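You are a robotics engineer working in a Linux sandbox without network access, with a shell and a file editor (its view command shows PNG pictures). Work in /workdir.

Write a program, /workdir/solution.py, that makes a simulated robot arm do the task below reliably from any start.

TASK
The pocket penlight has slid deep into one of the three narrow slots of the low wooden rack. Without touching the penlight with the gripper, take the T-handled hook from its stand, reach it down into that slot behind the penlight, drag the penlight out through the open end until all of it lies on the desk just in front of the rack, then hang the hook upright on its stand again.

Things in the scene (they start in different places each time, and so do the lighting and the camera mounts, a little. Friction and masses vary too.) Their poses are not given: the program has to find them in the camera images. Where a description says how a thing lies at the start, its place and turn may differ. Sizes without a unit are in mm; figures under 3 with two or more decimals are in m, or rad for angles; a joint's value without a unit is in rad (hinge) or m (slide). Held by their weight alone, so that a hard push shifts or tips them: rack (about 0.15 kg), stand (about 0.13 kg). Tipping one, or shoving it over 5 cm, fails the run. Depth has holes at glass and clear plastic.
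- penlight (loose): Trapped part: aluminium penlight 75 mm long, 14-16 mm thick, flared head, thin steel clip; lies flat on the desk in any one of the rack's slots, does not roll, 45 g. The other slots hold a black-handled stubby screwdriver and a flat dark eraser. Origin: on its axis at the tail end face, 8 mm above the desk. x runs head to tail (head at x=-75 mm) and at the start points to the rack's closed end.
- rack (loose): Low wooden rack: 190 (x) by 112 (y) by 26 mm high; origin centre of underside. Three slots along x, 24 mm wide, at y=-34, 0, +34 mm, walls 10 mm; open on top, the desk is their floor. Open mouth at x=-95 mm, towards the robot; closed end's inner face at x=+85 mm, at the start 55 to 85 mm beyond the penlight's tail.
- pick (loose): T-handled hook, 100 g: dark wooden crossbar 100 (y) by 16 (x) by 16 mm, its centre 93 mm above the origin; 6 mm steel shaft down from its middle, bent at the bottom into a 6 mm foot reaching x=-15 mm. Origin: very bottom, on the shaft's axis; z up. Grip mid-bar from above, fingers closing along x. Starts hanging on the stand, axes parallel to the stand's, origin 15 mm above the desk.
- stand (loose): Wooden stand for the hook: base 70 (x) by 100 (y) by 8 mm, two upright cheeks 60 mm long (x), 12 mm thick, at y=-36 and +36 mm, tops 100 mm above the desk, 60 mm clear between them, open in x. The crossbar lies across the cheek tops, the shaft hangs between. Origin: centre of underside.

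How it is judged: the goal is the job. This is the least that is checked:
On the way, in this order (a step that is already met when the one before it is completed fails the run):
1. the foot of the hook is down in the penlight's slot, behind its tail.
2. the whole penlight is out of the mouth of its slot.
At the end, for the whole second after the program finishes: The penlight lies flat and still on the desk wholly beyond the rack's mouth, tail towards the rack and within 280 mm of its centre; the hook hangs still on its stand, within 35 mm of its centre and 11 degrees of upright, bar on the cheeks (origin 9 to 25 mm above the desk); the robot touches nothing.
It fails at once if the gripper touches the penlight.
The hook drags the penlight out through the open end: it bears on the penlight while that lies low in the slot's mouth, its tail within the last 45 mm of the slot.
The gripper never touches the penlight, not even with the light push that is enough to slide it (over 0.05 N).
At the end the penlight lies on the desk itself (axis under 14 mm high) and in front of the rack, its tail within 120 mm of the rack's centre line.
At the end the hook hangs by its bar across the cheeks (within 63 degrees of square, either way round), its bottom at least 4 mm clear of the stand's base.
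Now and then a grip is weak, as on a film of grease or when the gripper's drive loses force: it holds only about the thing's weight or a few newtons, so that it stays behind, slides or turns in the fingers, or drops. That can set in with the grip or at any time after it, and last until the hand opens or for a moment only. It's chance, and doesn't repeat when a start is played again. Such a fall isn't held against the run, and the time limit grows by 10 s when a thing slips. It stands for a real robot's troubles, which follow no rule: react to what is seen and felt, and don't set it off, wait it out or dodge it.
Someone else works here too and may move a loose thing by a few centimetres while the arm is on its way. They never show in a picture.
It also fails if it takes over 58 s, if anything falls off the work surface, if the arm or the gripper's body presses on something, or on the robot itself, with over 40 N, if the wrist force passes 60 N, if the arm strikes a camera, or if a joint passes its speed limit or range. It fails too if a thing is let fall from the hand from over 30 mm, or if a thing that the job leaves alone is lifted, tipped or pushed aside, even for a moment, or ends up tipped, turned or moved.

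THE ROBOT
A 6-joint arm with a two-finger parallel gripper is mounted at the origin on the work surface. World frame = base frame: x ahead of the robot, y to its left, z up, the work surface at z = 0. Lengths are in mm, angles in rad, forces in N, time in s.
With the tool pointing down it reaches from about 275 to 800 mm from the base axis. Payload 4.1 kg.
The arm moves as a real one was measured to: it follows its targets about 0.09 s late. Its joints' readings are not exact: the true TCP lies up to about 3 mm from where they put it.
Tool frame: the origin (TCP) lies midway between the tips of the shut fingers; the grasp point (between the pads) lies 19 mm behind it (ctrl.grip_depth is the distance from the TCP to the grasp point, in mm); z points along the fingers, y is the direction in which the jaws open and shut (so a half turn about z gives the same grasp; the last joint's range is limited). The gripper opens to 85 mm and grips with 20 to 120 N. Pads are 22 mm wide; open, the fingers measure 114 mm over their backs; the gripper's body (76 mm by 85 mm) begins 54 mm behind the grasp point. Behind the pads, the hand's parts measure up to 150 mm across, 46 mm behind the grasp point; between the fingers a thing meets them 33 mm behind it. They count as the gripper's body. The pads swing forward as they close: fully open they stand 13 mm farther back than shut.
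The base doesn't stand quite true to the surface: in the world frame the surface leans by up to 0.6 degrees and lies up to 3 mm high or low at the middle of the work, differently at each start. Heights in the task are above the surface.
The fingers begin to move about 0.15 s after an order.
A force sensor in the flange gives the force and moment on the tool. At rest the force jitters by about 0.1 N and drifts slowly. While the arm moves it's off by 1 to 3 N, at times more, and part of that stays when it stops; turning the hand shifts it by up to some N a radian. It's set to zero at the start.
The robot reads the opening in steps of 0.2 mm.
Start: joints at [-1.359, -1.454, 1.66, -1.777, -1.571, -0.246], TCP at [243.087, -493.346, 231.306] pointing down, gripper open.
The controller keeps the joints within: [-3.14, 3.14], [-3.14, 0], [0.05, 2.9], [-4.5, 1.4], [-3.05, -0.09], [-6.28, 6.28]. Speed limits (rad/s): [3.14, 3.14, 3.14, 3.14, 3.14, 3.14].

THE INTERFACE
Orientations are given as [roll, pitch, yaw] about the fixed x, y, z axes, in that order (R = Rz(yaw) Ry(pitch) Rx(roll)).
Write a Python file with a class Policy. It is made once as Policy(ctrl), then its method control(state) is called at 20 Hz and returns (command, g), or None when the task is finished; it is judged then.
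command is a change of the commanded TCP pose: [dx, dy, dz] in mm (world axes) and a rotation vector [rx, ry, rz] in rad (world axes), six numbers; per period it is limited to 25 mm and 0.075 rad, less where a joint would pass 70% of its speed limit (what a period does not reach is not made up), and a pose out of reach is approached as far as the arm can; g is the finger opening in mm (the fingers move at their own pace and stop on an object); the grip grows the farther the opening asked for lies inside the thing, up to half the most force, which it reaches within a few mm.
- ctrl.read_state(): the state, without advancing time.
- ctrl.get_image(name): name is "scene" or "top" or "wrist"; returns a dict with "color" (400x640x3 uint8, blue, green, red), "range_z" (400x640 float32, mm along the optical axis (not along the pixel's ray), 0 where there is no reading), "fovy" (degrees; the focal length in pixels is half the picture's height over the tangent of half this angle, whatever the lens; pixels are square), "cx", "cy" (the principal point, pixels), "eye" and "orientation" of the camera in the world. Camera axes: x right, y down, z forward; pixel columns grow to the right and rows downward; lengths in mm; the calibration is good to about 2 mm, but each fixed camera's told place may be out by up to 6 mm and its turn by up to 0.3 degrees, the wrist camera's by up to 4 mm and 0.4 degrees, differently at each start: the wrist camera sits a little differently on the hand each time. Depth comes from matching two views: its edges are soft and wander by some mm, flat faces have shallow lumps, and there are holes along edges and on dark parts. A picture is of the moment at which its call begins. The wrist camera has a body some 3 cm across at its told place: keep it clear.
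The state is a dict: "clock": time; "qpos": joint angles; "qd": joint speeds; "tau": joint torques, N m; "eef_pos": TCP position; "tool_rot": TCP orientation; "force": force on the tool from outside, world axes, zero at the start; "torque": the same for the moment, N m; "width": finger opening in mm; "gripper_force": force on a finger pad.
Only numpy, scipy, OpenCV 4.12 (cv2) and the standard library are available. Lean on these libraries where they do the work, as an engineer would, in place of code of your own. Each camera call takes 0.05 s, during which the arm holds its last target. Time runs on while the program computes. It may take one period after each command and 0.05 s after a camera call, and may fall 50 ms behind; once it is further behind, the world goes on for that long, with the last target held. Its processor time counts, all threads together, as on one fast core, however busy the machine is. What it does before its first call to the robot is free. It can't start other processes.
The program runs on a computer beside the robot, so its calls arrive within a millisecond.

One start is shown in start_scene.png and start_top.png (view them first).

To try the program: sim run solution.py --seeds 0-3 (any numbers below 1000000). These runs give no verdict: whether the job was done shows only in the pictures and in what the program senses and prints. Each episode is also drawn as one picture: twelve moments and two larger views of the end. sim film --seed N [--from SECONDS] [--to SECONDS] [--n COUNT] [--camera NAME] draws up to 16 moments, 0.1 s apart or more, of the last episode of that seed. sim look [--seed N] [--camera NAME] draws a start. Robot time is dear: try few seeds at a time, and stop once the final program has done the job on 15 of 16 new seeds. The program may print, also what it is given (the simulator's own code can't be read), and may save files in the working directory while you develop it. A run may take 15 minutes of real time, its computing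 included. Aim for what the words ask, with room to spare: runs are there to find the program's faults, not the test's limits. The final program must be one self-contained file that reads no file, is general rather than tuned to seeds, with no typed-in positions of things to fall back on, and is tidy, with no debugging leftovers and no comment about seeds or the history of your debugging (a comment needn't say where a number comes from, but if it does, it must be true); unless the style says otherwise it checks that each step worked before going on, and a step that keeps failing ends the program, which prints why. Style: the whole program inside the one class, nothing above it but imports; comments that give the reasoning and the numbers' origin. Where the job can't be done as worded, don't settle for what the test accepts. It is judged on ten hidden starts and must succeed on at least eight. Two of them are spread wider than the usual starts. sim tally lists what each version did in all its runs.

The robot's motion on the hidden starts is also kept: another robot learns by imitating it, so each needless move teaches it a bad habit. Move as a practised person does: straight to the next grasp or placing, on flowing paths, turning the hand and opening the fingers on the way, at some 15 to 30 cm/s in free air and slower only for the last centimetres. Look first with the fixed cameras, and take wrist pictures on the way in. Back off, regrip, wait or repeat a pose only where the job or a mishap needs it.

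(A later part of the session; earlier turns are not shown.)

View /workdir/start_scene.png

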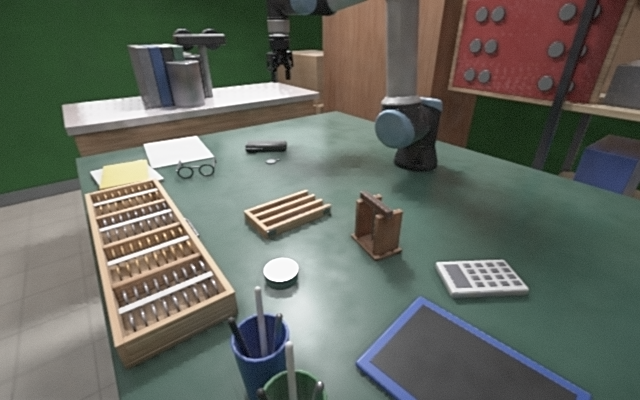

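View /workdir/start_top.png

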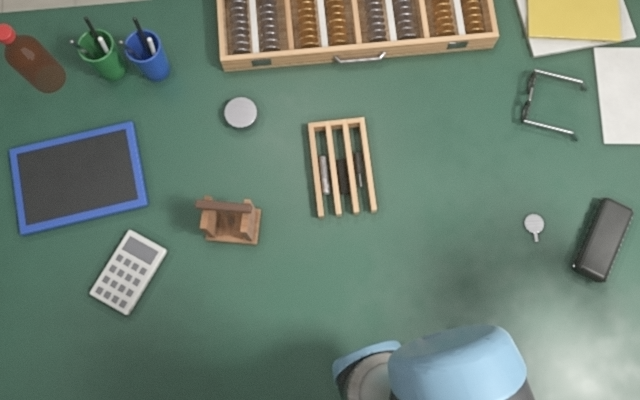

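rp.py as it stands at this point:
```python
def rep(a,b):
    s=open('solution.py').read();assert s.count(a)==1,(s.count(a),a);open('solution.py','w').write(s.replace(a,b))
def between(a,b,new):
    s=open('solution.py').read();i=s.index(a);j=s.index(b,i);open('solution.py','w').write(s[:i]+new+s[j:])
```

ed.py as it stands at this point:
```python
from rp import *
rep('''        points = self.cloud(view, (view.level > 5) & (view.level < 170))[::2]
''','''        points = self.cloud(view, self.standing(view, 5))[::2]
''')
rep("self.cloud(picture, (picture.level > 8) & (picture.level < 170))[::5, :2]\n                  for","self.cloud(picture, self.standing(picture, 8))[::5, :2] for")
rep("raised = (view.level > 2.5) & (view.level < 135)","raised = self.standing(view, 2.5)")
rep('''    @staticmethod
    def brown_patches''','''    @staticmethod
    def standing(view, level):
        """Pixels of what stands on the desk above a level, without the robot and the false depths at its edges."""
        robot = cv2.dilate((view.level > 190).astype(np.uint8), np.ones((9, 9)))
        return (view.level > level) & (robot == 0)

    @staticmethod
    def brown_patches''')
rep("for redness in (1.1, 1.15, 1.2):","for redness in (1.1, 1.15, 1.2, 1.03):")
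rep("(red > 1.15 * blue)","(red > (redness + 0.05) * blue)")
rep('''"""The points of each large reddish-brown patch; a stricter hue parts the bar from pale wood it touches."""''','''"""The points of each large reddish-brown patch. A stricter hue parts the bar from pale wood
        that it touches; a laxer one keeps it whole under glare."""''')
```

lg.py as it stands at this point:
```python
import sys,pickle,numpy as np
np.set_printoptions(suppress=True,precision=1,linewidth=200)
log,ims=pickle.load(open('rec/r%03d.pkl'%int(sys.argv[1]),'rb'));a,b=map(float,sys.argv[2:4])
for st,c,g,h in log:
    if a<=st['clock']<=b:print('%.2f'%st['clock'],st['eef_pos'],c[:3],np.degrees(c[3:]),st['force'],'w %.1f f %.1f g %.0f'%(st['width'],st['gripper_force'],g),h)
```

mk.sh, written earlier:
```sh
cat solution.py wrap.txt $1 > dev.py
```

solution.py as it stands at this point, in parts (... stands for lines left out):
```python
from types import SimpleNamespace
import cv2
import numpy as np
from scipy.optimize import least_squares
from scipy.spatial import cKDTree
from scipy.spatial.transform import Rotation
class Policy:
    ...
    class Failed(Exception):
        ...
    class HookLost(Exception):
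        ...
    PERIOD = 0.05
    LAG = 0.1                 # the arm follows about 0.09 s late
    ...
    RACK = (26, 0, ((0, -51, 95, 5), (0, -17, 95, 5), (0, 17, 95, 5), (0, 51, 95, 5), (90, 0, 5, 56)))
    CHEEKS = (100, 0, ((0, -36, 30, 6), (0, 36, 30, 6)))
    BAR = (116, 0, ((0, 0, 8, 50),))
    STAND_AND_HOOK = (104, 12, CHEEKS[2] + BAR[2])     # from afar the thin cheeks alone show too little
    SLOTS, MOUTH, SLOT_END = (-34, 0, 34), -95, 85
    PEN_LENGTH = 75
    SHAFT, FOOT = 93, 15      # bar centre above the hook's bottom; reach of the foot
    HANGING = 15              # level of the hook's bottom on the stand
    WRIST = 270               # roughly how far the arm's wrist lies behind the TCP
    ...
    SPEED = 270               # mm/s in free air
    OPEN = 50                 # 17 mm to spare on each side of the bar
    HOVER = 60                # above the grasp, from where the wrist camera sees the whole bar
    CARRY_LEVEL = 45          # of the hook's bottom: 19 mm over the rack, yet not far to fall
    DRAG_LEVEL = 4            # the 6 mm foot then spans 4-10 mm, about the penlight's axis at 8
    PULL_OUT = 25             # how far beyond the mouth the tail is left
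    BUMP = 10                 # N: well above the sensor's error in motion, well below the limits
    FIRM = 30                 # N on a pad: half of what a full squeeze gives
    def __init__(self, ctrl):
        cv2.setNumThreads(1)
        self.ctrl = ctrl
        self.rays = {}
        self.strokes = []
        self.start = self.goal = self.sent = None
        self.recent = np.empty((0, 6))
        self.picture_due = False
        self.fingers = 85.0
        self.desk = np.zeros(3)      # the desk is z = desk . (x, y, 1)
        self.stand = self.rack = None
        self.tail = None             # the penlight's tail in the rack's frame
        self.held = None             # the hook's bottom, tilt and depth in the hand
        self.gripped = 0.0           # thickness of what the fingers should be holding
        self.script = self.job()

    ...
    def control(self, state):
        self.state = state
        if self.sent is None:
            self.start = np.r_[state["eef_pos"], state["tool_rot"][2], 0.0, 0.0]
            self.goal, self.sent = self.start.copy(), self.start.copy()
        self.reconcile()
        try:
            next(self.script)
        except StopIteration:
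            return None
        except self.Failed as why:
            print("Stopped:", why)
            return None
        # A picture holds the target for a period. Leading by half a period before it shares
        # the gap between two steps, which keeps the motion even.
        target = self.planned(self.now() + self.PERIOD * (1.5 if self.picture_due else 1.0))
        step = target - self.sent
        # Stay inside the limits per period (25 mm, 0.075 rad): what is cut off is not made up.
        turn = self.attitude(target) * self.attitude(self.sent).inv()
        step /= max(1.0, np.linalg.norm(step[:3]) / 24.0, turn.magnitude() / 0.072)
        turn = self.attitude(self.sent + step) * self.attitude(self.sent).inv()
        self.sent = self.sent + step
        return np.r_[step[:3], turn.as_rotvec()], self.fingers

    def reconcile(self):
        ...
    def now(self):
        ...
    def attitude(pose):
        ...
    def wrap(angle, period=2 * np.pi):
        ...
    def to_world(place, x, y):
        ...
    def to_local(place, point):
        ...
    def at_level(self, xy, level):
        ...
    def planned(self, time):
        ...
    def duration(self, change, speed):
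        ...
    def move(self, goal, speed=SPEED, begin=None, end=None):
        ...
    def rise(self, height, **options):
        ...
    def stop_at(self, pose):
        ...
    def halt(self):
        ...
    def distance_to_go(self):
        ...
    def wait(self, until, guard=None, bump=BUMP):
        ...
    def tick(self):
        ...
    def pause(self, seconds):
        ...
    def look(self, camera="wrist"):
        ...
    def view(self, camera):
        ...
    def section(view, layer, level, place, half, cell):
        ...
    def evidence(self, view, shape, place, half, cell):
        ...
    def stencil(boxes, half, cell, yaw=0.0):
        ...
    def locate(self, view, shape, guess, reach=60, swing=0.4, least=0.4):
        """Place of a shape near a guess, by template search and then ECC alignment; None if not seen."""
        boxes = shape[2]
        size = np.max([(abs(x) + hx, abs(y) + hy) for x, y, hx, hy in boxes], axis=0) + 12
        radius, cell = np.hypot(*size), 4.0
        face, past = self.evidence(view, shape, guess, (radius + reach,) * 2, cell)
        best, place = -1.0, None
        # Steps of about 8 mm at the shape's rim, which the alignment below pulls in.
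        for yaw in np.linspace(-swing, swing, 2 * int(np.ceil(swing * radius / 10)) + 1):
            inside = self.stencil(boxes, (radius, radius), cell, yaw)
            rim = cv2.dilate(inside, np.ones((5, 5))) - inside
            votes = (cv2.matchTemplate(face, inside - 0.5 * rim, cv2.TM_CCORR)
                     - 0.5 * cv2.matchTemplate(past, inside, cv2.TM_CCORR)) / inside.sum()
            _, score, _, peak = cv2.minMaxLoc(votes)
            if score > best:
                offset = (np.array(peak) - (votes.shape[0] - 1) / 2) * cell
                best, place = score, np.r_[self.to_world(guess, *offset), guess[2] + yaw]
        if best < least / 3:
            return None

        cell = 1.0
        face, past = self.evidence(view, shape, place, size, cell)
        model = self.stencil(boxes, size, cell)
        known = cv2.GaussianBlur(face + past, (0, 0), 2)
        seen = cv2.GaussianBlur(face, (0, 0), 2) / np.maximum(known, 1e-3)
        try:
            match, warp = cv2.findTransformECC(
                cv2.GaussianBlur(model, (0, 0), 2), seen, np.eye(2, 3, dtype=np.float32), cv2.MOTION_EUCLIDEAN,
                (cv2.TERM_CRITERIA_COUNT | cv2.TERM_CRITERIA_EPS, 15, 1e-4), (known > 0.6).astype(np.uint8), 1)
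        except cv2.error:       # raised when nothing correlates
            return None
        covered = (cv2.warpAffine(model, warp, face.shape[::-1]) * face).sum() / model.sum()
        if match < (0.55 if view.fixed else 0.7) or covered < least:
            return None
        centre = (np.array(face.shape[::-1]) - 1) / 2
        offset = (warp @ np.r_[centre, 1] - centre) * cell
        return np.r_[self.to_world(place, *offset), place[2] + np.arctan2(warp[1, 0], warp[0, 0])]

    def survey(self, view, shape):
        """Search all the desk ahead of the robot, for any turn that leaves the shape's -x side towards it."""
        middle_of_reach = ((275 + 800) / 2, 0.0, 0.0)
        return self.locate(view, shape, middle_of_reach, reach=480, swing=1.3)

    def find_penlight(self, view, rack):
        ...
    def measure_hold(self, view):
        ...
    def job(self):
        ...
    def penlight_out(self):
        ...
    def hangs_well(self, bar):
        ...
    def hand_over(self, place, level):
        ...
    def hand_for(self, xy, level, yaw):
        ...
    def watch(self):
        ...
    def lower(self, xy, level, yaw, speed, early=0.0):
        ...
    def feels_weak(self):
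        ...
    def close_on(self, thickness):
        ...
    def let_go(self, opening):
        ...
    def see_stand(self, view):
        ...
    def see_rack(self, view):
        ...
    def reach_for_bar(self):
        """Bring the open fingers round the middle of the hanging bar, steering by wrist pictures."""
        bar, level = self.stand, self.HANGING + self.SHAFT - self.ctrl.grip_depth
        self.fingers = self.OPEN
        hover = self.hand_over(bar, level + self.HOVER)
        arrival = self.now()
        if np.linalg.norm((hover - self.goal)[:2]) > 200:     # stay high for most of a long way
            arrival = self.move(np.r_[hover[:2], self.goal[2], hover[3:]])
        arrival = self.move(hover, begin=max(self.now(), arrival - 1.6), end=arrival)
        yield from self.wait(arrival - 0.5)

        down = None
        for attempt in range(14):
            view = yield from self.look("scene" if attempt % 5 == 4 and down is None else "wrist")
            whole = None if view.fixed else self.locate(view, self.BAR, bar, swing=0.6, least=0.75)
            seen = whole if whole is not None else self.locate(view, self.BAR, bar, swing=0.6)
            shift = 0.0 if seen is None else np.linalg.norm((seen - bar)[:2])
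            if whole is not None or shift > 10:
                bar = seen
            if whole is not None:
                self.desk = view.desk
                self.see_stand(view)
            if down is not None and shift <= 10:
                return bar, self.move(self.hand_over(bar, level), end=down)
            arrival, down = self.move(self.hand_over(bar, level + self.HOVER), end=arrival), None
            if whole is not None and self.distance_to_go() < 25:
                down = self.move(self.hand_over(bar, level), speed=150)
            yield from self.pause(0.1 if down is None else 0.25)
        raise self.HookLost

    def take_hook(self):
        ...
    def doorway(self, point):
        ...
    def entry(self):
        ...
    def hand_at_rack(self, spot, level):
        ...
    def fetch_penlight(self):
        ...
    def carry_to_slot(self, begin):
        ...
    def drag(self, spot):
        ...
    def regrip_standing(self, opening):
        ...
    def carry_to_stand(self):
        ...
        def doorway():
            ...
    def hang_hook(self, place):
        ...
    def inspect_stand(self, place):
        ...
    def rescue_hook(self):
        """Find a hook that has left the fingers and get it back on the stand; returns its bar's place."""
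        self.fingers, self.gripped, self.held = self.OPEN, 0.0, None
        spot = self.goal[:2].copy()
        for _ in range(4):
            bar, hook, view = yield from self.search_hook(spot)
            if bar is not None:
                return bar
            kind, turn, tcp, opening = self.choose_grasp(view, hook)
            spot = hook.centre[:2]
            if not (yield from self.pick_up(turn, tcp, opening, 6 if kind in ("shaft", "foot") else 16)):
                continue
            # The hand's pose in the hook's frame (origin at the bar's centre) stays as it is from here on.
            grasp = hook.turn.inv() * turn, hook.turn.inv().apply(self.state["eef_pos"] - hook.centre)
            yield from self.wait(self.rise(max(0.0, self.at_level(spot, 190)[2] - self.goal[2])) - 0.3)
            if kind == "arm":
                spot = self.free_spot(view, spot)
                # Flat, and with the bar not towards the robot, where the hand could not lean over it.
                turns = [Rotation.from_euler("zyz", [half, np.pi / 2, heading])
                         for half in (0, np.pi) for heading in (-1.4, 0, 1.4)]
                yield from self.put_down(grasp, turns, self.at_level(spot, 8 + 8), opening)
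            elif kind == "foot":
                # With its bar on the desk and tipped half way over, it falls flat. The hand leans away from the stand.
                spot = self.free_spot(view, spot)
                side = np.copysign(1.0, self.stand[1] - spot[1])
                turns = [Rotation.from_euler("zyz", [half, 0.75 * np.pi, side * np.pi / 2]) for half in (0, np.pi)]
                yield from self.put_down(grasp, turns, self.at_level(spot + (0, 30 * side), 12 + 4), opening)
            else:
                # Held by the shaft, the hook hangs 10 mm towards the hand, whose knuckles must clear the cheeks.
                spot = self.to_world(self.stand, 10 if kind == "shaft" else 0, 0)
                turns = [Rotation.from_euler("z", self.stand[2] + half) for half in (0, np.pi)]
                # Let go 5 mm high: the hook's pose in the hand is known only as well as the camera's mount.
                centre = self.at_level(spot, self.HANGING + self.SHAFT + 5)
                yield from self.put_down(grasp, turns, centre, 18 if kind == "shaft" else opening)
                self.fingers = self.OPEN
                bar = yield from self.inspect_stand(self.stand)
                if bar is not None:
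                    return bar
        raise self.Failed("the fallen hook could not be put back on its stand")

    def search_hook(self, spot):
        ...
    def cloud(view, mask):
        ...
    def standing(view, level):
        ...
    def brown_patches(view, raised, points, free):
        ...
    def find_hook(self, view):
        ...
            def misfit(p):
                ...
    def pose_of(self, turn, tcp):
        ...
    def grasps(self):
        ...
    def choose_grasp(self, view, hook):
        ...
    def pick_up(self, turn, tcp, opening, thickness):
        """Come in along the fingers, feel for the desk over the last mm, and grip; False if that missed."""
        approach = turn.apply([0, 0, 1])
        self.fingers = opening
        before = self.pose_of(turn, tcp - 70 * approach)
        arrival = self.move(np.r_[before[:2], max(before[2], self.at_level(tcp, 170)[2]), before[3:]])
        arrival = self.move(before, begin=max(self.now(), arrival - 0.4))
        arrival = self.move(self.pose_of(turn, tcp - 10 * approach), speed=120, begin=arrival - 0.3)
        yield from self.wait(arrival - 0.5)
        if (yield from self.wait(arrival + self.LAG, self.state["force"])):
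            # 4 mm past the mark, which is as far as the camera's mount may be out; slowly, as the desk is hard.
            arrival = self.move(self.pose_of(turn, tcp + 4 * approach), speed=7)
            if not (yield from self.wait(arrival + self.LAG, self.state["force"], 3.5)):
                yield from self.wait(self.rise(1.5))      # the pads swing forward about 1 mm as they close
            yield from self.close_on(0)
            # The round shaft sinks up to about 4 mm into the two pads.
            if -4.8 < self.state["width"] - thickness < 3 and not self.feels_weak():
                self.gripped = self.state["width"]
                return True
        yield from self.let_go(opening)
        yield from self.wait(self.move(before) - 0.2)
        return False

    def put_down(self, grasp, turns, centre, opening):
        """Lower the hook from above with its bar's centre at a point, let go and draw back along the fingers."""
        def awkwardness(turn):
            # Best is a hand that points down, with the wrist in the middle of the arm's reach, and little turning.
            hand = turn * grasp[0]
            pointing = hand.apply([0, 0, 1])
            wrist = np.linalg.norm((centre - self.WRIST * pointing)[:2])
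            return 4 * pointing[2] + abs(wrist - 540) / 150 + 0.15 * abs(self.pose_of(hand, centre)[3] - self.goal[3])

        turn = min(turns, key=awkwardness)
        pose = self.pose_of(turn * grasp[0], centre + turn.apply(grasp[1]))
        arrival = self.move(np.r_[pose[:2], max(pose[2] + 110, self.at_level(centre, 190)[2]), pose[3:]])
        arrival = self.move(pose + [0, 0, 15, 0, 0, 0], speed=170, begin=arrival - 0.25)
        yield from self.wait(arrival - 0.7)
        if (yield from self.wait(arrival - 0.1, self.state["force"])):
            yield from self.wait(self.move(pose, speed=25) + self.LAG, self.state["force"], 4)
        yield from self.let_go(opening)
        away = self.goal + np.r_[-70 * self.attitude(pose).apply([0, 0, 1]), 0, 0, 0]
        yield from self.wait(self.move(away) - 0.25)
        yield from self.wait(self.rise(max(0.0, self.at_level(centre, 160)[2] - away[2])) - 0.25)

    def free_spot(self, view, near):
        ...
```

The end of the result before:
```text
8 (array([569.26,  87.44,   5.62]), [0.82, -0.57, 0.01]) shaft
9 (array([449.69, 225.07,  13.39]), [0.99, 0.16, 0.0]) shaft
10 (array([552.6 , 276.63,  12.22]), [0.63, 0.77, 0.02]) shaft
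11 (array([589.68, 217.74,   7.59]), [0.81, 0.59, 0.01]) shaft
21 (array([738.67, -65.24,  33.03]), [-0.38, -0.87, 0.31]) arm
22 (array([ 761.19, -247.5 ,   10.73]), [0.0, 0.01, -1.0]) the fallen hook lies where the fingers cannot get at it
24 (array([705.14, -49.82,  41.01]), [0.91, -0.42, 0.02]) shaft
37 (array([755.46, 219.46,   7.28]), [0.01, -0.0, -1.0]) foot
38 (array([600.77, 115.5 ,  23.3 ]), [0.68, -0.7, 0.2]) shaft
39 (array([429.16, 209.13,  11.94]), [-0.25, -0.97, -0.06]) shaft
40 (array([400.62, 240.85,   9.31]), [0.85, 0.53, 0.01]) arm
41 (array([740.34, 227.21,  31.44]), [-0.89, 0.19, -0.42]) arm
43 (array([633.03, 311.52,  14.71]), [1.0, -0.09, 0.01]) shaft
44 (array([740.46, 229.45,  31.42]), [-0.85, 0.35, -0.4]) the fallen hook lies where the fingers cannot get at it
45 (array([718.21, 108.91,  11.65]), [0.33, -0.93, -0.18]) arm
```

```bash
cd /workdir; cat > ed.py <<'E'
from rp import *
between("                # Held by the shaft, the hook hangs","                self.fingers = self.OPEN\n                bar =",'''                spot = self.stand[:2]
                turns = [Rotation.from_euler("z", self.stand[2] + half) for half in (0, np.pi)]
                # Let go 5 mm high: the hook's pose in the hand is known only as well as the camera's mount.
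                centre = self.at_level(spot, self.HANGING + self.SHAFT + 5)
                if kind == "shaft":
                    # The fingers are between the cheeks, so they open only a little, and the hook
                    # hangs 10 mm towards the hand, so that the knuckles stay outside.
                    yield from self.put_down(grasp, turns, centre, 18, short=10)
                else:
                    yield from self.put_down(grasp, turns, centre, opening)
''')
rep("def put_down(self, grasp, turns, centre, opening):","def put_down(self, grasp, turns, centre, opening, short=0):")
rep('''centre + turn.apply(grasp[1]))
''','''centre + turn.apply(grasp[1]))
        pointing = self.attitude(pose).apply([0, 0, 1])
        pose[:2] -= short * pointing[:2] / max(np.linalg.norm(pointing[:2]), 1e-6)
''')
rep("np.r_[-70 * self.attitude(pose).apply([0, 0, 1]), 0, 0, 0]","np.r_[-70 * pointing, 0, 0, 0]")
E
python3 ed.py; sh mk.sh d3.txt; sim run dev.py --seeds 24,17; sed -n 305,600p solution.py
```

```text
seed 24: ran (65.05 s, 0.25 s of it while the program computed)
  peaks (forces smoothed over 0.04 s; joint_speed as a share of its limit): {'wrist_N': 9.45, 'joint_speed': 0.5}
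  printed:
    drop 5.6083
    Lost the hook: looking for it.
    grasp arm 7.4
    grasp shaft 20.3
    Lost the hook: looking for it.
    grasp shaft 29.5
    Lost the hook: looking for it.
    grasp shaft 38.8
    rec 47 t=63.8 min grip force 0 depth range -18.9 -18.8 | last pen ['59.33 pen [-114.    -36.92]']
seed 17: ran (34.93 s, 0.28 s of it while the program computed)
  peaks (forces smoothed over 0.04 s; joint_speed as a share of its limit): {'wrist_N': 4.16, 'joint_speed': 0.64}
  printed:
    drop 5.6333
    Lost the hook: looking for it.
    grasp shaft 7.4
    rec 46 t=33.6 min grip force 0 depth range -18.9 -18.6 | last pen ['29.08 pen [-116.     0.1]']
seed 17 drawn, picture: /workdir/pics/film_62_17.png
seed 24 drawn, picture: /workdir/pics/film_62_24.png
2 run
        level = self.section(view, view.level, 13, rack, half, 1.0)
        colour = self.section(view, view.colour, 13, rack, half, 1.0).astype(np.float32)
        x, y = np.arange(-half[0], half[0] + 1), np.arange(-half[1], half[1] + 1)
        in_slot = np.abs(y[:, None] - np.array(self.SLOTS)).min(axis=1) < 10
        room = in_slot[:, None] & (x > self.MOUTH - 4) & (x < self.SLOT_END - 3)
        if self.tail is not None:       # before the rack only its own lane counts: the desk has other shiny things
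            room |= (np.abs(y - self.tail[1]) < 35)[:, None] & (x < self.MOUTH - 3)
        # Aluminium is bright and grey: wood has little blue, the desk little red, the other things are dark.
        low, high = colour.min(axis=2), colour.max(axis=2)
        raised = room & (level > (5 if view.fixed else 11.5)) & (level < 22)
        silver = np.clip(3 * low - 2 * high, 0, 160) * raised
        votes = cv2.blur(silver, (self.PEN_LENGTH, 11), borderType=cv2.BORDER_CONSTANT)
        _, score, _, (col, row) = cv2.minMaxLoc(votes)
        # In line with where it was before, a part of it is enough; elsewhere it takes a clear, full view.
        in_line = self.tail is not None and abs(y[row] - self.tail[1]) < 20
        if score < (25 if in_line else 50):
            return None
        if view.fixed:
            return np.array([x[col] + self.PEN_LENGTH / 2, y[row]])

        body = cv2.morphologyEx((raised & (low > 0.7 * high)).astype(np.uint8), cv2.MORPH_CLOSE, np.ones((3, 7)))
        body = cv2.morphologyEx(body, cv2.MORPH_OPEN, np.ones((4, 4)))
        _, labels = cv2.connectedComponents(body)
        under = labels[max(row - 4, 0):row + 5, max(col - 25, 0):col + 26]
        if not under.any():
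            return None
        body = labels == np.bincount(under[under > 0]).argmax()
        widths = body.sum(axis=0)
        head, tail = x[widths > 0][[0, -1]]
        if not (28 if in_line else 60) < tail - head < self.PEN_LENGTH + 12:
            return None
        # The bar in the hand may hide the tail, but not the head: follow the axis back from there.
        tail = max(tail, head + self.PEN_LENGTH - 2)
        whole = widths >= 0.8 * np.percentile(widths[widths > 0], 70)
        axis = np.polyfit(x[whole], (y @ body)[whole] / widths[whole], 1)
        return np.array([tail, np.polyval(axis, tail - 10)])

    def measure_hold(self, view):
        """The hook in the hand, from the top face and near end of its bar; None if no bar is there."""
        rows, cols = view.depth.shape
        window = np.s_[rows // 5:, cols // 2 - 20:cols // 2 + 130:2]
        points = (view.rays[window] * view.depth[window][..., None]).reshape(-1, 3) @ view.turn.T + view.eye
        x, y, z = ((points - view.tcp) @ view.hand).T
        # Just beyond the pads, find the bar's middle line. The fingers centre the bar, so its offset is the
        # error of the camera's mount; keeping it cancels that error in all else the camera sees.
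        probe = (x > 14) & (x < 24) & (z > -44) & (z < 18)
        if (probe & (np.abs(y) < 3)).sum() < 20:
            return None
        face = probe & (np.abs(y) < 14) & (np.abs(z - np.median(z[probe & (np.abs(y) < 3)])) < 3)
        middle = np.percentile(y[face], [3, 97]).mean()
        strip = (np.abs(y - middle) < 4) & (x > 0) & (x < 95) & (z > -50) & (z < 25)
        x, z = x[strip], z[strip]
        top = x < 25
        if top.sum() < 100:
            return None
        for band in (3.0, 1.5, 1.0):
            slope, offset = np.polyfit(x[top], z[top], 1)
            top = (np.abs(z - slope * x - offset) < band) & (x < 42)      # short of the rounded end
            if top.sum() < 100:
                return None
        tilt = np.arctan(slope)
        along, down = np.array([np.cos(tilt), np.sin(tilt)]), np.array([-np.sin(tilt), np.cos(tilt)])
        bar = np.abs(z - slope * x - offset) < 5
        # The last hundredth of the points, dropped against strays, covers about 1 mm.
        end = np.percentile(np.c_[x[bar], z[bar] - offset] @ along, 99) + 1
        centre = [0, offset] + (end - 50) * along + 8 * down
        bottom = centre + self.SHAFT * down
        if abs(centre[0]) > 30:
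            return None
        return SimpleNamespace(bottom=np.array([bottom[0], middle, bottom[1]]), tilt=tilt, depth=offset + 8)

    # ------------------------------------------------------------------ the job

    def job(self):
        self.first_look = top = self.view("top")
        self.desk = top.desk
        self.stand, self.rack = self.survey(top, self.STAND_AND_HOOK), self.survey(top, self.RACK)
        if self.stand is None:
            self.stand = self.survey(self.view("scene"), self.STAND_AND_HOOK)
        if self.rack is None:
            self.rack = self.survey(self.view("scene"), self.RACK)
        if self.stand is None or self.rack is None:
            raise self.Failed("the fixed cameras do not show both the stand and the rack")
        self.tail = self.find_penlight(top, self.rack)

        hanging = True
        for _ in range(5):
            try:
                if not hanging:
                    bar = yield from self.rescue_hook()
                    if self.penlight_out() and self.hangs_well(bar):
                        return
                yield from self.take_hook()
                if not self.penlight_out():
                    yield from self.fetch_penlight()
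                    yield from self.carry_to_stand()
                bar = yield from self.hang_hook(self.stand)
                if self.hangs_well(bar):
                    return
                hanging = bar is not None
            except self.HookLost:
                print("Lost the hook: looking for it.")
                self.halt()
                hanging = False
        raise self.Failed("the hook keeps ending up off its stand")

    def penlight_out(self):
        return self.tail is not None and self.tail[0] < self.MOUTH - 12

    def hangs_well(self, bar):
        """Both ends of the bar lie on the cheeks, well inside the 35 mm allowed."""
        return (bar is not None and np.all(np.abs(self.to_local(self.stand, bar)) < (20, 12))
                and abs(self.wrap(bar[2] - self.stand[2], np.pi)) < 0.4)

    def hand_over(self, place, level):
        """Pointing down, jaws closing along the place's x. Of the two such turns, the nearer to the start's."""
        return np.r_[self.at_level(place, level), place[2] - np.pi / 2, 0.0, 0.0]

    def hand_for(self, xy, level, yaw):
        """Hand pose that holds the hook upright with its bottom at this point."""
        pose = self.hand_over((xy[0], xy[1], yaw), level)
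        pose[4] = -self.held.tilt
        pose[:3] -= self.attitude(pose).apply(self.held.bottom)
        return pose

    def watch(self):
        """A wrist picture, which also tells whether the hook has slid or turned in the fingers."""
        view = yield from self.look()
        self.held = self.measure_hold(view) or self.held
        return view

    def lower(self, xy, level, yaw, speed, early=0.0):
        """Lower the hook, looking once more on the way: had it slid, a firm grip would ram it down."""
        zero = self.state["force"]
        down = self.move(self.hand_for(xy, level, yaw), speed=speed)
        if not (yield from self.wait(down - 0.4, zero)):
            return False
        yield from self.watch()
        down = self.move(self.hand_for(xy, level, yaw), end=down)
        return (yield from self.wait(down - early, zero))

    def feels_weak(self):
        return self.state["gripper_force"] < self.FIRM

    def close_on(self, thickness):
        """Squeeze fully, and return once the fingers have had their 0.15 s to start and have stopped."""
        self.fingers, width = 0.0, np.inf
        yield from self.pause(0.2)
        while width - self.state["width"] > 1.0:
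            width = self.state["width"]
            yield
        self.gripped = thickness

    def let_go(self, opening):
        self.fingers, self.gripped, self.held = opening, 0.0, None
        yield from self.pause(0.25)       # 0.15 s to start, and the pads are some mm clear

    def see_stand(self, view):
        stand = self.locate(view, self.CHEEKS, self.stand)
        if stand is not None and not view.fixed:
            self.stand, self.desk = stand, view.desk
        elif stand is not None and np.linalg.norm((stand - self.stand)[:2]) > 12:
            self.stand = stand       # a fixed camera may be out by 10 mm, so it only counts beyond that
        return stand is not None

    def see_rack(self, view):
        """Update the rack and the penlight; True if the penlight was seen."""
        rack = self.locate(view, self.RACK, self.rack, swing=0.3)
        if rack is None:
            return False
        self.rack, self.desk = rack, view.desk
        tail = self.find_penlight(view, rack)
        self.tail = self.tail if tail is None else tail
        return tail is not None

    def reach_for_bar(self):
        """Bring the open fingers round the middle of the hanging bar, steering by wrist pictures."""
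        bar, level = self.stand, self.HANGING + self.SHAFT - self.ctrl.grip_depth
        self.fingers = self.OPEN
        hover = self.hand_over(bar, level + self.HOVER)
        arrival = self.now()
        if np.linalg.norm((hover - self.goal)[:2]) > 200:     # stay high for most of a long way
            arrival = self.move(np.r_[hover[:2], self.goal[2], hover[3:]])
        arrival = self.move(hover, begin=max(self.now(), arrival - 1.6), end=arrival)
        yield from self.wait(arrival - 0.5)

        down = None
        for attempt in range(14):
            view = yield from self.look("scene" if attempt % 5 == 4 and down is None else "wrist")
            whole = None if view.fixed else self.locate(view, self.BAR, bar, swing=0.6, least=0.75)
            seen = whole if whole is not None else self.locate(view, self.BAR, bar, swing=0.6)
            shift = 0.0 if seen is None else np.linalg.norm((seen - bar)[:2])
            if whole is not None or shift > 10:
                bar = seen
            if whole is not None:
                self.desk = view.desk
                self.see_stand(view)
            if down is not None and shift <= 10:
                return bar, self.move(self.hand_over(bar, level), end=down)
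            arrival, down = self.move(self.hand_over(bar, level + self.HOVER), end=arrival), None
            if whole is not None and self.distance_to_go() < 25:
                down = self.move(self.hand_over(bar, level), speed=150)
            yield from self.pause(0.1 if down is None else 0.25)
        raise self.HookLost

    def take_hook(self):
        """Grip the bar and lift it; if the hook lags behind or the grip feels weak, put it back and grip anew."""
        for _ in range(4):
            bar, down = yield from self.reach_for_bar()
            # The fingers take 0.15 s to start and as long to get near, so the order goes out early.
            if not (yield from self.wait(down - 0.15, self.state["force"])):
                continue
            yield from self.close_on(16)
            gripped = self.held = self.measure_hold(self.view("wrist"))
            if gripped is None or abs(self.state["width"] - 16) > 4:
                yield from self.let_go(self.OPEN)
                continue
            try:
                if not self.feels_weak():
                    up = self.rise(self.CARRY_LEVEL - self.HANGING)
                    yield from self.wait(up - 0.15)
                    yield from self.watch()
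                    if self.held.depth - gripped.depth < 3 and not self.feels_weak():
                        return
                    self.halt()
                    yield from self.pause(self.LAG)
                    yield from self.watch()
                yield from self.wait(self.move(self.hand_for(bar, self.HANGING + 1, bar[2])), self.state["force"])
            except self.HookLost:      # it stayed behind on the cheeks
                self.halt()
            print("Weak grip on the stand: gripping anew.")
            yield from self.let_go(self.OPEN)
        raise self.Failed("no firm grip on the hook in four tries")

    def doorway(self, point):
        """Where the shaft passes the stand's open side, on the way to or from a point."""
        x, y = self.to_local(self.stand, point)
        # Half a cheek, the foot and 15 mm to spare; more if the way slants back past the cheek.
        out = 30 + self.FOOT + 15
        out += 45 * max(0.0, out - abs(x)) / max(abs(y), 90)
        return self.to_world(self.stand, np.copysign(out, x), 0)

    def entry(self):
        """Where the shaft goes down, in the rack's frame: in line with the tail, the foot 12 mm behind it."""
        x, y = (15, 0) if self.tail is None else self.tail      # not seen yet: make for the middle slot
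        if x > self.MOUTH - 3:
            slot = min(self.SLOTS, key=lambda centre: abs(centre - y))
            y = slot + np.clip(y - slot, -4, 4)                 # leaves the shaft 5 mm from a wall
        return np.array([min(x + self.FOOT + 12, (x + self.SLOT_END + self.FOOT - 3) / 2), y])

    def hand_at_rack(self, spot, level):
        return self.hand_for(self.to_world(self.rack, *spot), level, self.rack[2])

    def fetch_penlight(self):
        door = self.doorway(self.to_world(self.rack, *self.entry()))
        # The long stroke may begin 0.33 s early: by the doorway it has covered less than the cheeks' 30 mm.
        begin = self.move(self.hand_for(door, self.CARRY_LEVEL, self.stand[2])) - 0.33
        for _ in range(3):
            spot = yield from self.carry_to_slot(begin)
            if spot is not None:
                yield from self.drag(spot)
            # Lift clear, easing 3 mm back from the tail so that the foot does not flick it.
            bottom = self.goal[:3] + self.attitude(self.goal).apply(self.held.bottom)
            spot = self.to_local(self.rack, bottom) + (3, 0)
            begin = self.move(self.hand_at_rack(spot, self.CARRY_LEVEL)) - 0.27
            yield from self.wait(begin)
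            if self.penlight_out():
                return
            print("The penlight is not out: trying again.")
        yield from self.carry_to_stand()
        yield from self.hang_hook(self.stand)
        raise self.Failed("the penlight would not come out in three tries")

    def carry_to_slot(self, begin):
        """Bring the foot down behind the tail; returns that spot, or None if it met something."""
        arrival = self.move(self.hand_at_rack(self.entry(), self.CARRY_LEVEL), begin=max(begin, self.now()))
        yield from self.wait(arrival - 0.65)
        for _ in range(12):
            seen = self.see_rack((yield from self.watch()))
            spot = self.entry()
            arrival = self.move(self.hand_at_rack(spot, self.CARRY_LEVEL), end=arrival)
            # The foot needs 0.3 s to sink to the walls' tops, and by then the hand has arrived.
            if seen and self.distance_to_go() < 20 and arrival - self.now() < 0.3:
                if self.penlight_out():
                    return None
                clear = yield from self.lower(self.to_world(self.rack, *spot), self.DRAG_LEVEL, self.rack[2], 120, 0.22)
                return spot if clear else None
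            yield from self.pause(0.1)
        yield from self.carry_to_stand()
        yield from self.hang_hook(self.stand)
        raise self.Failed("the penlight is not to be seen in the rack")

    def drag(self, spot):
        """Pull along the slot, watching that the penlight comes along, the rack stays and the grip holds."""
        rack, depth, regrips = self.rack, self.held.depth, 0
        end = np.array([self.MOUTH - self.PULL_OUT + self.FOOT, spot[1]])
```

```bash
cd /workdir; grep -E "hook|grasp" rec/r047.txt; python3 lg.py 47 24.5 28 | awk 'NR%2' | cut -c1-140; python3 lg.py 47 34 37 | awk 'NR%3==0'| cut -c1-140;  python3 - <<'E'
import pickle,numpy as np,glob
for f in sorted(glob.glob('rec/*.pkl')):
    log,_=pickle.load(open(f,'rb'));t0=None;ev=[];prev=False;n=0
    for (st,c,g,h) in log:
        if h and not prev:t0=st['clock'];n+=1;on=False
        prev=h
        if h and g==0 and not on and 0.5<st['gripper_force']<40 and (st['width']<15.95):on=True;ev.append((n,round(st['clock']-t0,2),round(st['gripper_force'])))
    print(f[5:8],n,ev,end=' | ')
E
```

```text
7.36 hook (array([697.02, 296.84,  11.59]), [[0.02, 0.01, -1.0], [0.27, 0.96, 0.01], [0.96, -0.27, 0.01]])
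7.36 grasp arm [703.44 320.     8.89  -1.84   0.01   0.01]
20.21 hook (array([523.99, 116.19,   8.51]), [[0.03, 0.0, -1.0], [-0.01, 1.0, 0.0], [1.0, 0.01, 0.03]])
20.27 grasp shaft [486.   115.98   7.54  -3.13  -0.67  -0.01]
29.43 hook (array([526.24, 111.81,   8.74]), [[0.02, 0.01, -1.0], [0.0, 1.0, 0.01], [1.0, -0.0, 0.02]])
29.48 grasp shaft [488.25 111.84   8.01  -3.14  -0.68  -0.01]
38.78 hook (array([526.37, 108.26,   8.62]), [[0.02, 0.01, -1.0], [-0.01, 1.0, 0.01], [1.0, 0.01, 0.02]])
38.78 grasp shaft [488.38 107.92   7.99  -3.12  -0.68  -0.01]
24.52 [490.2 116.   12.8] [489.6 116.   12.1] [-179.5  -38.6   -0.4] [ 2.7  1.7 -0.7] w 29.9 f 0.0 g 30 False
24.62 [489.7 116.   12.2] [489.2 116.   11.5] [-179.5  -38.6   -0.4] [ 3.1  1.9 -0.6] w 29.9 f 0.0 g 30 False
24.73 [489.3 116.   11.7] [488.7 116.   11. ] [-179.5  -38.6   -0.4] [ 3.2  1.7 -1. ] w 29.9 f 0.0 g 30 False
24.82 [488.9 116.   11.1] [488.3 116.   10.4] [-179.5  -38.6   -0.4] [ 3.5  1.9 -0.9] w 29.9 f 0.0 g 30 False
24.93 [488.4 116.   10.6] [487.9 116.    9.9] [-179.5  -38.6   -0.4] [ 2.9  1.7 -1. ] w 29.9 f 0.0 g 30 False
25.02 [488.  116.   10.1] [487.4 116.    9.3] [-179.5  -38.6   -0.4] [ 3.2  1.3 -0.4] w 29.9 f 0.0 g 30 False
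25.12 [487.6 116.    9.5] [487.  116.    8.8] [-179.5  -38.6   -0.4] [ 3.4  1.5 -0.6] w 29.9 f 0.0 g 30 False
25.23 [487.1 116.    8.9] [486.6 116.    8.2] [-179.5  -38.6   -0.4] [ 2.9  1.8 -0.7] w 29.9 f 0.0 g 30 False
25.32 [486.7 116.    8.4] [486.1 116.    7.7] [-179.5  -38.6   -0.4] [ 3.3  1.2 -0.9] w 29.9 f 0.0 g 30 False
25.43 [486.2 116.    7.8] [485.7 116.    7.1] [-179.5  -38.6   -0.4] [ 3.   0.8 -0.8] w 29.9 f 0.0 g 30 False
25.52 [485.8 116.    7.3] [485.3 116.    6.6] [-179.5  -38.6   -0.4] [ 3.1  1.  -0.5] w 29.9 f 0.0 g 30 False
25.62 [485.6 116.    6.9] [485.6 116.    6.9] [-179.5  -38.6   -0.4] [5.3 1.3 4. ] w 29.9 f 2.5 g 30 False
25.73 [485.6 116.    7. ] [485.6 116.    7.9] [-179.5  -38.6   -0.4] [3.7 1.5 1.6] w 29.9 f 1.0 g 30 False
25.82 [485.5 116.    7.6] [485.6 116.    8.4] [-179.5  -38.6   -0.4] [ 2.7  1.3 -0.3] w 29.9 f 0.0 g 30 False
25.93 [485.6 116.    8.2] [485.6 116.    8.4] [-179.5  -38.6   -0.4] [3.  1.4 0.1] w 29.9 f 0.0 g 0 False
26.02 [485.6 116.    8.3] [485.6 116.    8.4] [-179.5  -38.6   -0.4] [2.8 1.4 0.1] w 29.9 f 0.0 g 0 False
26.12 [485.6 116.    8.4] [485.6 116.    8.4] [-179.5  -38.6   -0.4] [ 2.7  1.3 -0. ] w 16.7 f 0.0 g 0 False
26.23 [485.5 116.    8.4] [485.6 116.    8.4] [-179.5  -38.6   -0.4] [2.7 1.4 0.6] w 2.7 f 62.2 g 0 False
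26.32 [485.6 116.    8.4] [485.6 116.    9. ] [-179.5  -38.6   -0.4] [2.9 1.2 0.5] w 2.7 f 58.8 g 0 True
26.43 [485.5 116.    8.8] [485.6 116.   13. ] [-179.5  -38.6   -0.4] [ 3.2  1.4 -0.9] w 2.7 f 57.1 g 0 True
26.52 [485.4 116.   11.8] [485.6 116.   23.1] [-179.5  -38.6   -0.4] [ 2.2  1.7 -2. ] w 5.3 f 7.8 g 0 True
26.62 [485.4 116.   20.1] [485.6 116.   40. ] [-179.5  -38.6   -0.4] [ 2.5  2.  -2.6] w 5.3 f 5.0 g 0 True
26.73 [485.5 116.   34.3] [485.6 116.   40.6] [-179.5  -38.6   -0.4] [3.5 0.8 1.8] w 0.0 f 0.0 g 50 False
26.82 [485.8 116.   40.3] [485.6 116.   44.7] [-179.5  -38.6   -0.4] [ 2.6  1.4 -1.5] w 0.0 f 0.0 g 50 False
26.93 [485.5 116.   43.5] [485.6 116.   54.7] [-179.5  -38.6   -0.4] [ 2.6  1.6 -2.1] w 13.3 f 0.0 g 50 False
27.02 [485.4 116.   51.8] [485.6 116.   71.7] [-179.5  -38.6   -0.4] [ 2.   1.7 -2.6] w 28.2 f 0.0 g 50 False
27.12 [485.4 116.   66.7] [485.6 116.1  94.6] [-179.3  -38.6   -0.4] [ 2.5  1.8 -2. ] w 43.2 f 0.0 g 50 False
27.23 [485.5 116.1  87.9] [485.6 116.7 121. ] [-178.5  -38.2   -0.4] [ 2.3  1.1 -1.7] w 50.0 f 0.0 g 50 False
27.32 [485.7 116.4 113.3] [485.6 118.3 148. ] [-176.3  -37.3   -0.3] [ 3.   1.5 -0.7] w 50.0 f 0.0 g 50 False
27.43 [485.8 117.7 140.2] [485.6 121.1 175. ] [-172.7  -35.7   -0.3] [ 1.9  1.5 -0.4] w 50.0 f 0.0 g 50 False
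27.52 [485.8 120.1 167.1] [485.6 124.8 201. ] [-167.8  -33.6   -0.3] [ 2.2  0.7 -1. ] w 50.0 f 0.0 g 50 False
27.62 [485.8 123.6 193.4] [485.6 129.  222.9] [-162.1  -31.1   -0.3] [ 2.3  1.3 -0.6] w 50.0 f 0.0 g 50 False
27.73 [485.8 127.7 216.6] [485.6 133.3 238.4] [-156.3  -28.6   -0.3] [ 2.8  1.5 -0.3] w 50.0 f 0.0 g 50 False
27.82 [485.7 132.1 234. ] [485.6 137.7 247.2] [-150.5  -26.1   -0.2] [1.6 1.2 0.6] w 50.0 f 0.0 g 50 False
27.93 [485.7 136.5 244.8] [485.6 142.  250.3] [-144.7  -23.6   -0.2] [1.6 0.9 0.6] w 50.0 f 0.0 g 50 False
34.13 [490.7 111.8  11. ] [490.1 111.8  10.3] [-179.7  -39.    -0.6] [ 2.2  1.8 -0.3] w 29.9 f 0.0 g 30 False
34.28 [490.  111.8  10.2] [489.5 111.8   9.5] [-179.7  -39.    -0.6] [ 2.1  1.6 -0.6] w 29.9 f 0.0 g 30 False
34.43 [489.4 111.8   9.4] [488.8 111.8   8.7] [-179.7  -39.    -0.6] [ 3.   1.3 -0.9] w 29.9 f 0.0 g 30 False
34.58 [488.7 111.8   8.6] [488.2 111.8   7.9] [-179.7  -39.    -0.6] [ 3.2  1.1 -0.4] w 29.9 f 0.0 g 30 False
34.73 [488.  111.8   7.8] [487.5 111.8   7.1] [-179.7  -39.    -0.6] [ 3.3  1.  -0.6] w 29.9 f 0.0 g 30 False
34.88 [487.4 111.9   7. ] [486.8 111.9   6.3] [-179.7  -39.    -0.6] [4.  1.2 1.1] w 29.9 f 1.0 g 30 False
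35.03 [487.4 111.9   7. ] [487.4 111.9   7.8] [-179.7  -39.    -0.6] [3.3 1.5 1.8] w 29.9 f 1.0 g 30 False
35.18 [487.4 111.9   8. ] [487.4 111.9   8.3] [-179.7  -39.    -0.6] [ 2.4  1.9 -0.9] w 29.9 f 0.0 g 0 False
35.33 [487.4 111.9   8.3] [487.4 111.9   8.3] [-179.7  -39.    -0.6] [ 2.4  1.7 -0.5] w 29.9 f 0.0 g 0 False
35.48 [487.4 111.9   8.3] [487.4 111.9   8.3] [-179.7  -39.    -0.6] [ 2.4  1.9 -0.8] w 9.2 f 0.0 g 0 False
35.63 [487.4 111.8   8.4] [487.4 111.9   8.9] [-179.7  -39.    -0.6] [2.8 1.4 0. ] w 2.7 f 58.8 g 0 True
35.78 [487.3 111.9   9.7] [487.4 111.9  17.2] [-179.7  -39.    -0.6] [ 2.7  1.5 -1.6] w 4.2 f 23.7 g 0 True
35.93 [487.2 111.9  20. ] [487.4 111.9  40. ] [-179.7  -39.    -0.6] [ 2.8  1.2 -1.2] w 4.4 f 5.2 g 0 True
36.08 [487.8 111.9  38.6] [487.4 111.9  42. ] [-179.7  -39.    -0.6] [2.6 2.  0.4] w 0.0 f 0.0 g 50 False
36.23 [487.3 111.9  43.5] [487.4 111.9  54.7] [-179.7  -39.    -0.6] [ 2.7  1.4 -1.6] w 13.3 f 0.0 g 50 False
36.38 [487.2 111.9  58.3] [487.4 111.9  82.5] [-179.6  -39.    -0.6] [ 3.1  1.9 -2.1] w 35.7 f 0.0 g 50 False
36.53 [487.3 111.9  87.9] [487.4 112.6 121. ] [-178.7  -38.6   -0.6] [ 2.6  1.5 -2.1] w 50.0 f 0.0 g 50 False
36.68 [487.6 112.8 126.6] [487.4 115.4 161.5] [-174.9  -36.9   -0.6] [ 2.3  0.1 -1.9] w 50.0 f 0.0 g 50 False
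36.83 [487.6 116.  167.1] [487.4 120.6 200.9] [-168.   -33.9   -0.5] [ 3.2  0.1 -1. ] w 50.0 f 0.0 g 50 False
36.98 [487.7 121.4 205.5] [487.4 127.  231.5] [-159.4  -30.2   -0.5] [2.8 0.6 0.2] w 50.0 f 0.0 g 50 False
000 1 [] | 001 1 [] | 002 1 [] | 003 1 [(1, 0.1, 30)] | 004 1 [] | 005 1 [] | 006 1 [] | 007 1 [] | 008 2 [] | 009 2 [] | 010 2 [] | 011 1 [] | 012 2 [] | 013 3 [] | 014 3 [] | 015 2 [] | 016 1 [(1, 0.35, 38)] | 017 2 [] | 018 1 [(1, 5.2, 6)] | 019 0 [] | 020 0 [] | 021 1 [] | 022 1 [] | 023 4 [(1, 0.25, 25)] | 024 5 [(2, 0.15, 28)] | 025 1 [] | 026 1 [] | 027 1 [] | 028 1 [] | 029 1 [] | 030 1 [] | 031 1 [(1, 0.75, 9)] | 032 1 [] | 033 1 [] | 034 1 [] | 035 1 [] | 036 1 [] | 037 1 [] | 038 3 [] | 039 3 [] | 040 5 [(2, 0.2, 9)] | 041 3 [(1, 0.35, 9)] | 042 3 [(1, 0.2, 30), (2, 0.2, 30)] | 043 1 [] | 044 1 [] | 045 4 [] | 046 3 [] | 047 6 [(3, 0.2, 16), (4, 0.2, 24)] |
```

```bash
cd /workdir; cat > ed.py <<'E'
from rp import *
rep("Steps of about 8 mm at","Steps of at most 10 mm at")
rep("# The long stroke may begin 0.33 s early: by the doorway it has covered less than the cheeks' 30 mm.","# The long stroke begins early: it starts so gently that the shaft is out before it nears a cheek.")
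rep("sinks up to about 4 mm","sinks some 3 mm")
rep("reach=480, swing=1.3)","reach=480, swing=np.pi / 2)")
rep('''        for _ in range(4):
            bar, down''','''        for _ in range(5):
            bar, down''')
rep("in four tries","in five tries")
rep('''        self.ctrl = ctrl
''','''        self.ctrl = ctrl
        self.state = self.first_look = None
''')
rep('''        except StopIteration:
            return None''','''        except StopIteration:
            print(f"Done: the hook is on its stand, the penlight {self.MOUTH - self.tail[0]:.0f} mm clear of the rack.")
            return None''')
rep('''                    if self.penlight_out() and self.hangs_well(bar):
                        return
''','''                    if self.penlight_out() and self.hangs_well(bar):
                        return
''')
E
python3 ed.py; awk 'length>122' solution.py; wc -l solution.py; python3 -m pyflakes solution.py 2>/dev/null; sim run solution.py --seeds 1000-1007
```

```text
935 solution.py
seed 1000: ran (13.66 s, 0.16 s of it while the program computed)
  peaks (forces smoothed over 0.04 s; joint_speed as a share of its limit): {'wrist_N': 4.1, 'joint_speed': 0.26}
  printed:
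    Done: the hook is on its stand, the penlight 22 mm clear of the rack.
seed 1001: ran (12.3 s, 0.15 s of it while the program computed)
  peaks (forces smoothed over 0.04 s; joint_speed as a share of its limit): {'wrist_N': 4.04, 'joint_speed': 0.44}
  printed:
    Done: the hook is on its stand, the penlight 24 mm clear of the rack.
seed 1002: ran (14.2 s, 0.15 s of it while the program computed)
  peaks (forces smoothed over 0.04 s; joint_speed as a share of its limit): {'wrist_N': 4.12, 'joint_speed': 0.33}
  printed:
    Done: the hook is on its stand, the penlight 23 mm clear of the rack.
seed 1003: ran (13.79 s, 0.09 s of it while the program computed)
  peaks (forces smoothed over 0.04 s; joint_speed as a share of its limit): {'wrist_N': 4.14, 'joint_speed': 0.37}
  printed:
    Done: the hook is on its stand, the penlight 20 mm clear of the rack.
seed 1004: ran (17.78 s, 0.13 s of it while the program computed)
  peaks (forces smoothed over 0.04 s; joint_speed as a share of its limit): {'wrist_N': 4.16, 'joint_speed': 0.27}
  printed:
    Weak grip on the stand: gripping anew.
    Done: the hook is on its stand, the penlight 26 mm clear of the rack.
seed 1005: ran (14.14 s, 0.14 s of it while the program computed)
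  peaks (forces smoothed over 0.04 s; joint_speed as a share of its limit): {'wrist_N': 4.15, 'joint_speed': 0.36}
  printed:
    Done: the hook is on its stand, the penlight 18 mm clear of the rack.
seed 1006: ran (18.22 s, 0.17 s of it while the program computed)
  peaks (forces smoothed over 0.04 s; joint_speed as a share of its limit): {'wrist_N': 4.26, 'joint_speed': 0.31}
  printed:
    Weak grip on the stand: gripping anew.
    Done: the hook is on its stand, the penlight 22 mm clear of the rack.
seed 1007: ran (13.29 s, 0.19 s of it while the program computed)
  peaks (forces smoothed over 0.04 s; joint_speed as a share of its limit): {'wrist_N': 4.09, 'joint_speed': 0.33}
  printed:
    Done: the hook is on its stand, the penlight 17 mm clear of the rack.
seed 1000 drawn, picture: /workdir/pics/film_70_1000.png
seed 1001 drawn, picture: /workdir/pics/film_70_1001.png
seed 1002 drawn, picture: /workdir/pics/film_70_1002.png
seed 1003 drawn, picture: /workdir/pics/film_70_1003.png
seed 1004 drawn, picture: /workdir/pics/film_70_1004.png
seed 1005 drawn, picture: /workdir/pics/film_70_1005.png
seed 1006 drawn, picture: /workdir/pics/film_70_1006.png
seed 1007 drawn, picture: /workdir/pics/film_70_1007.png
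8 run
```

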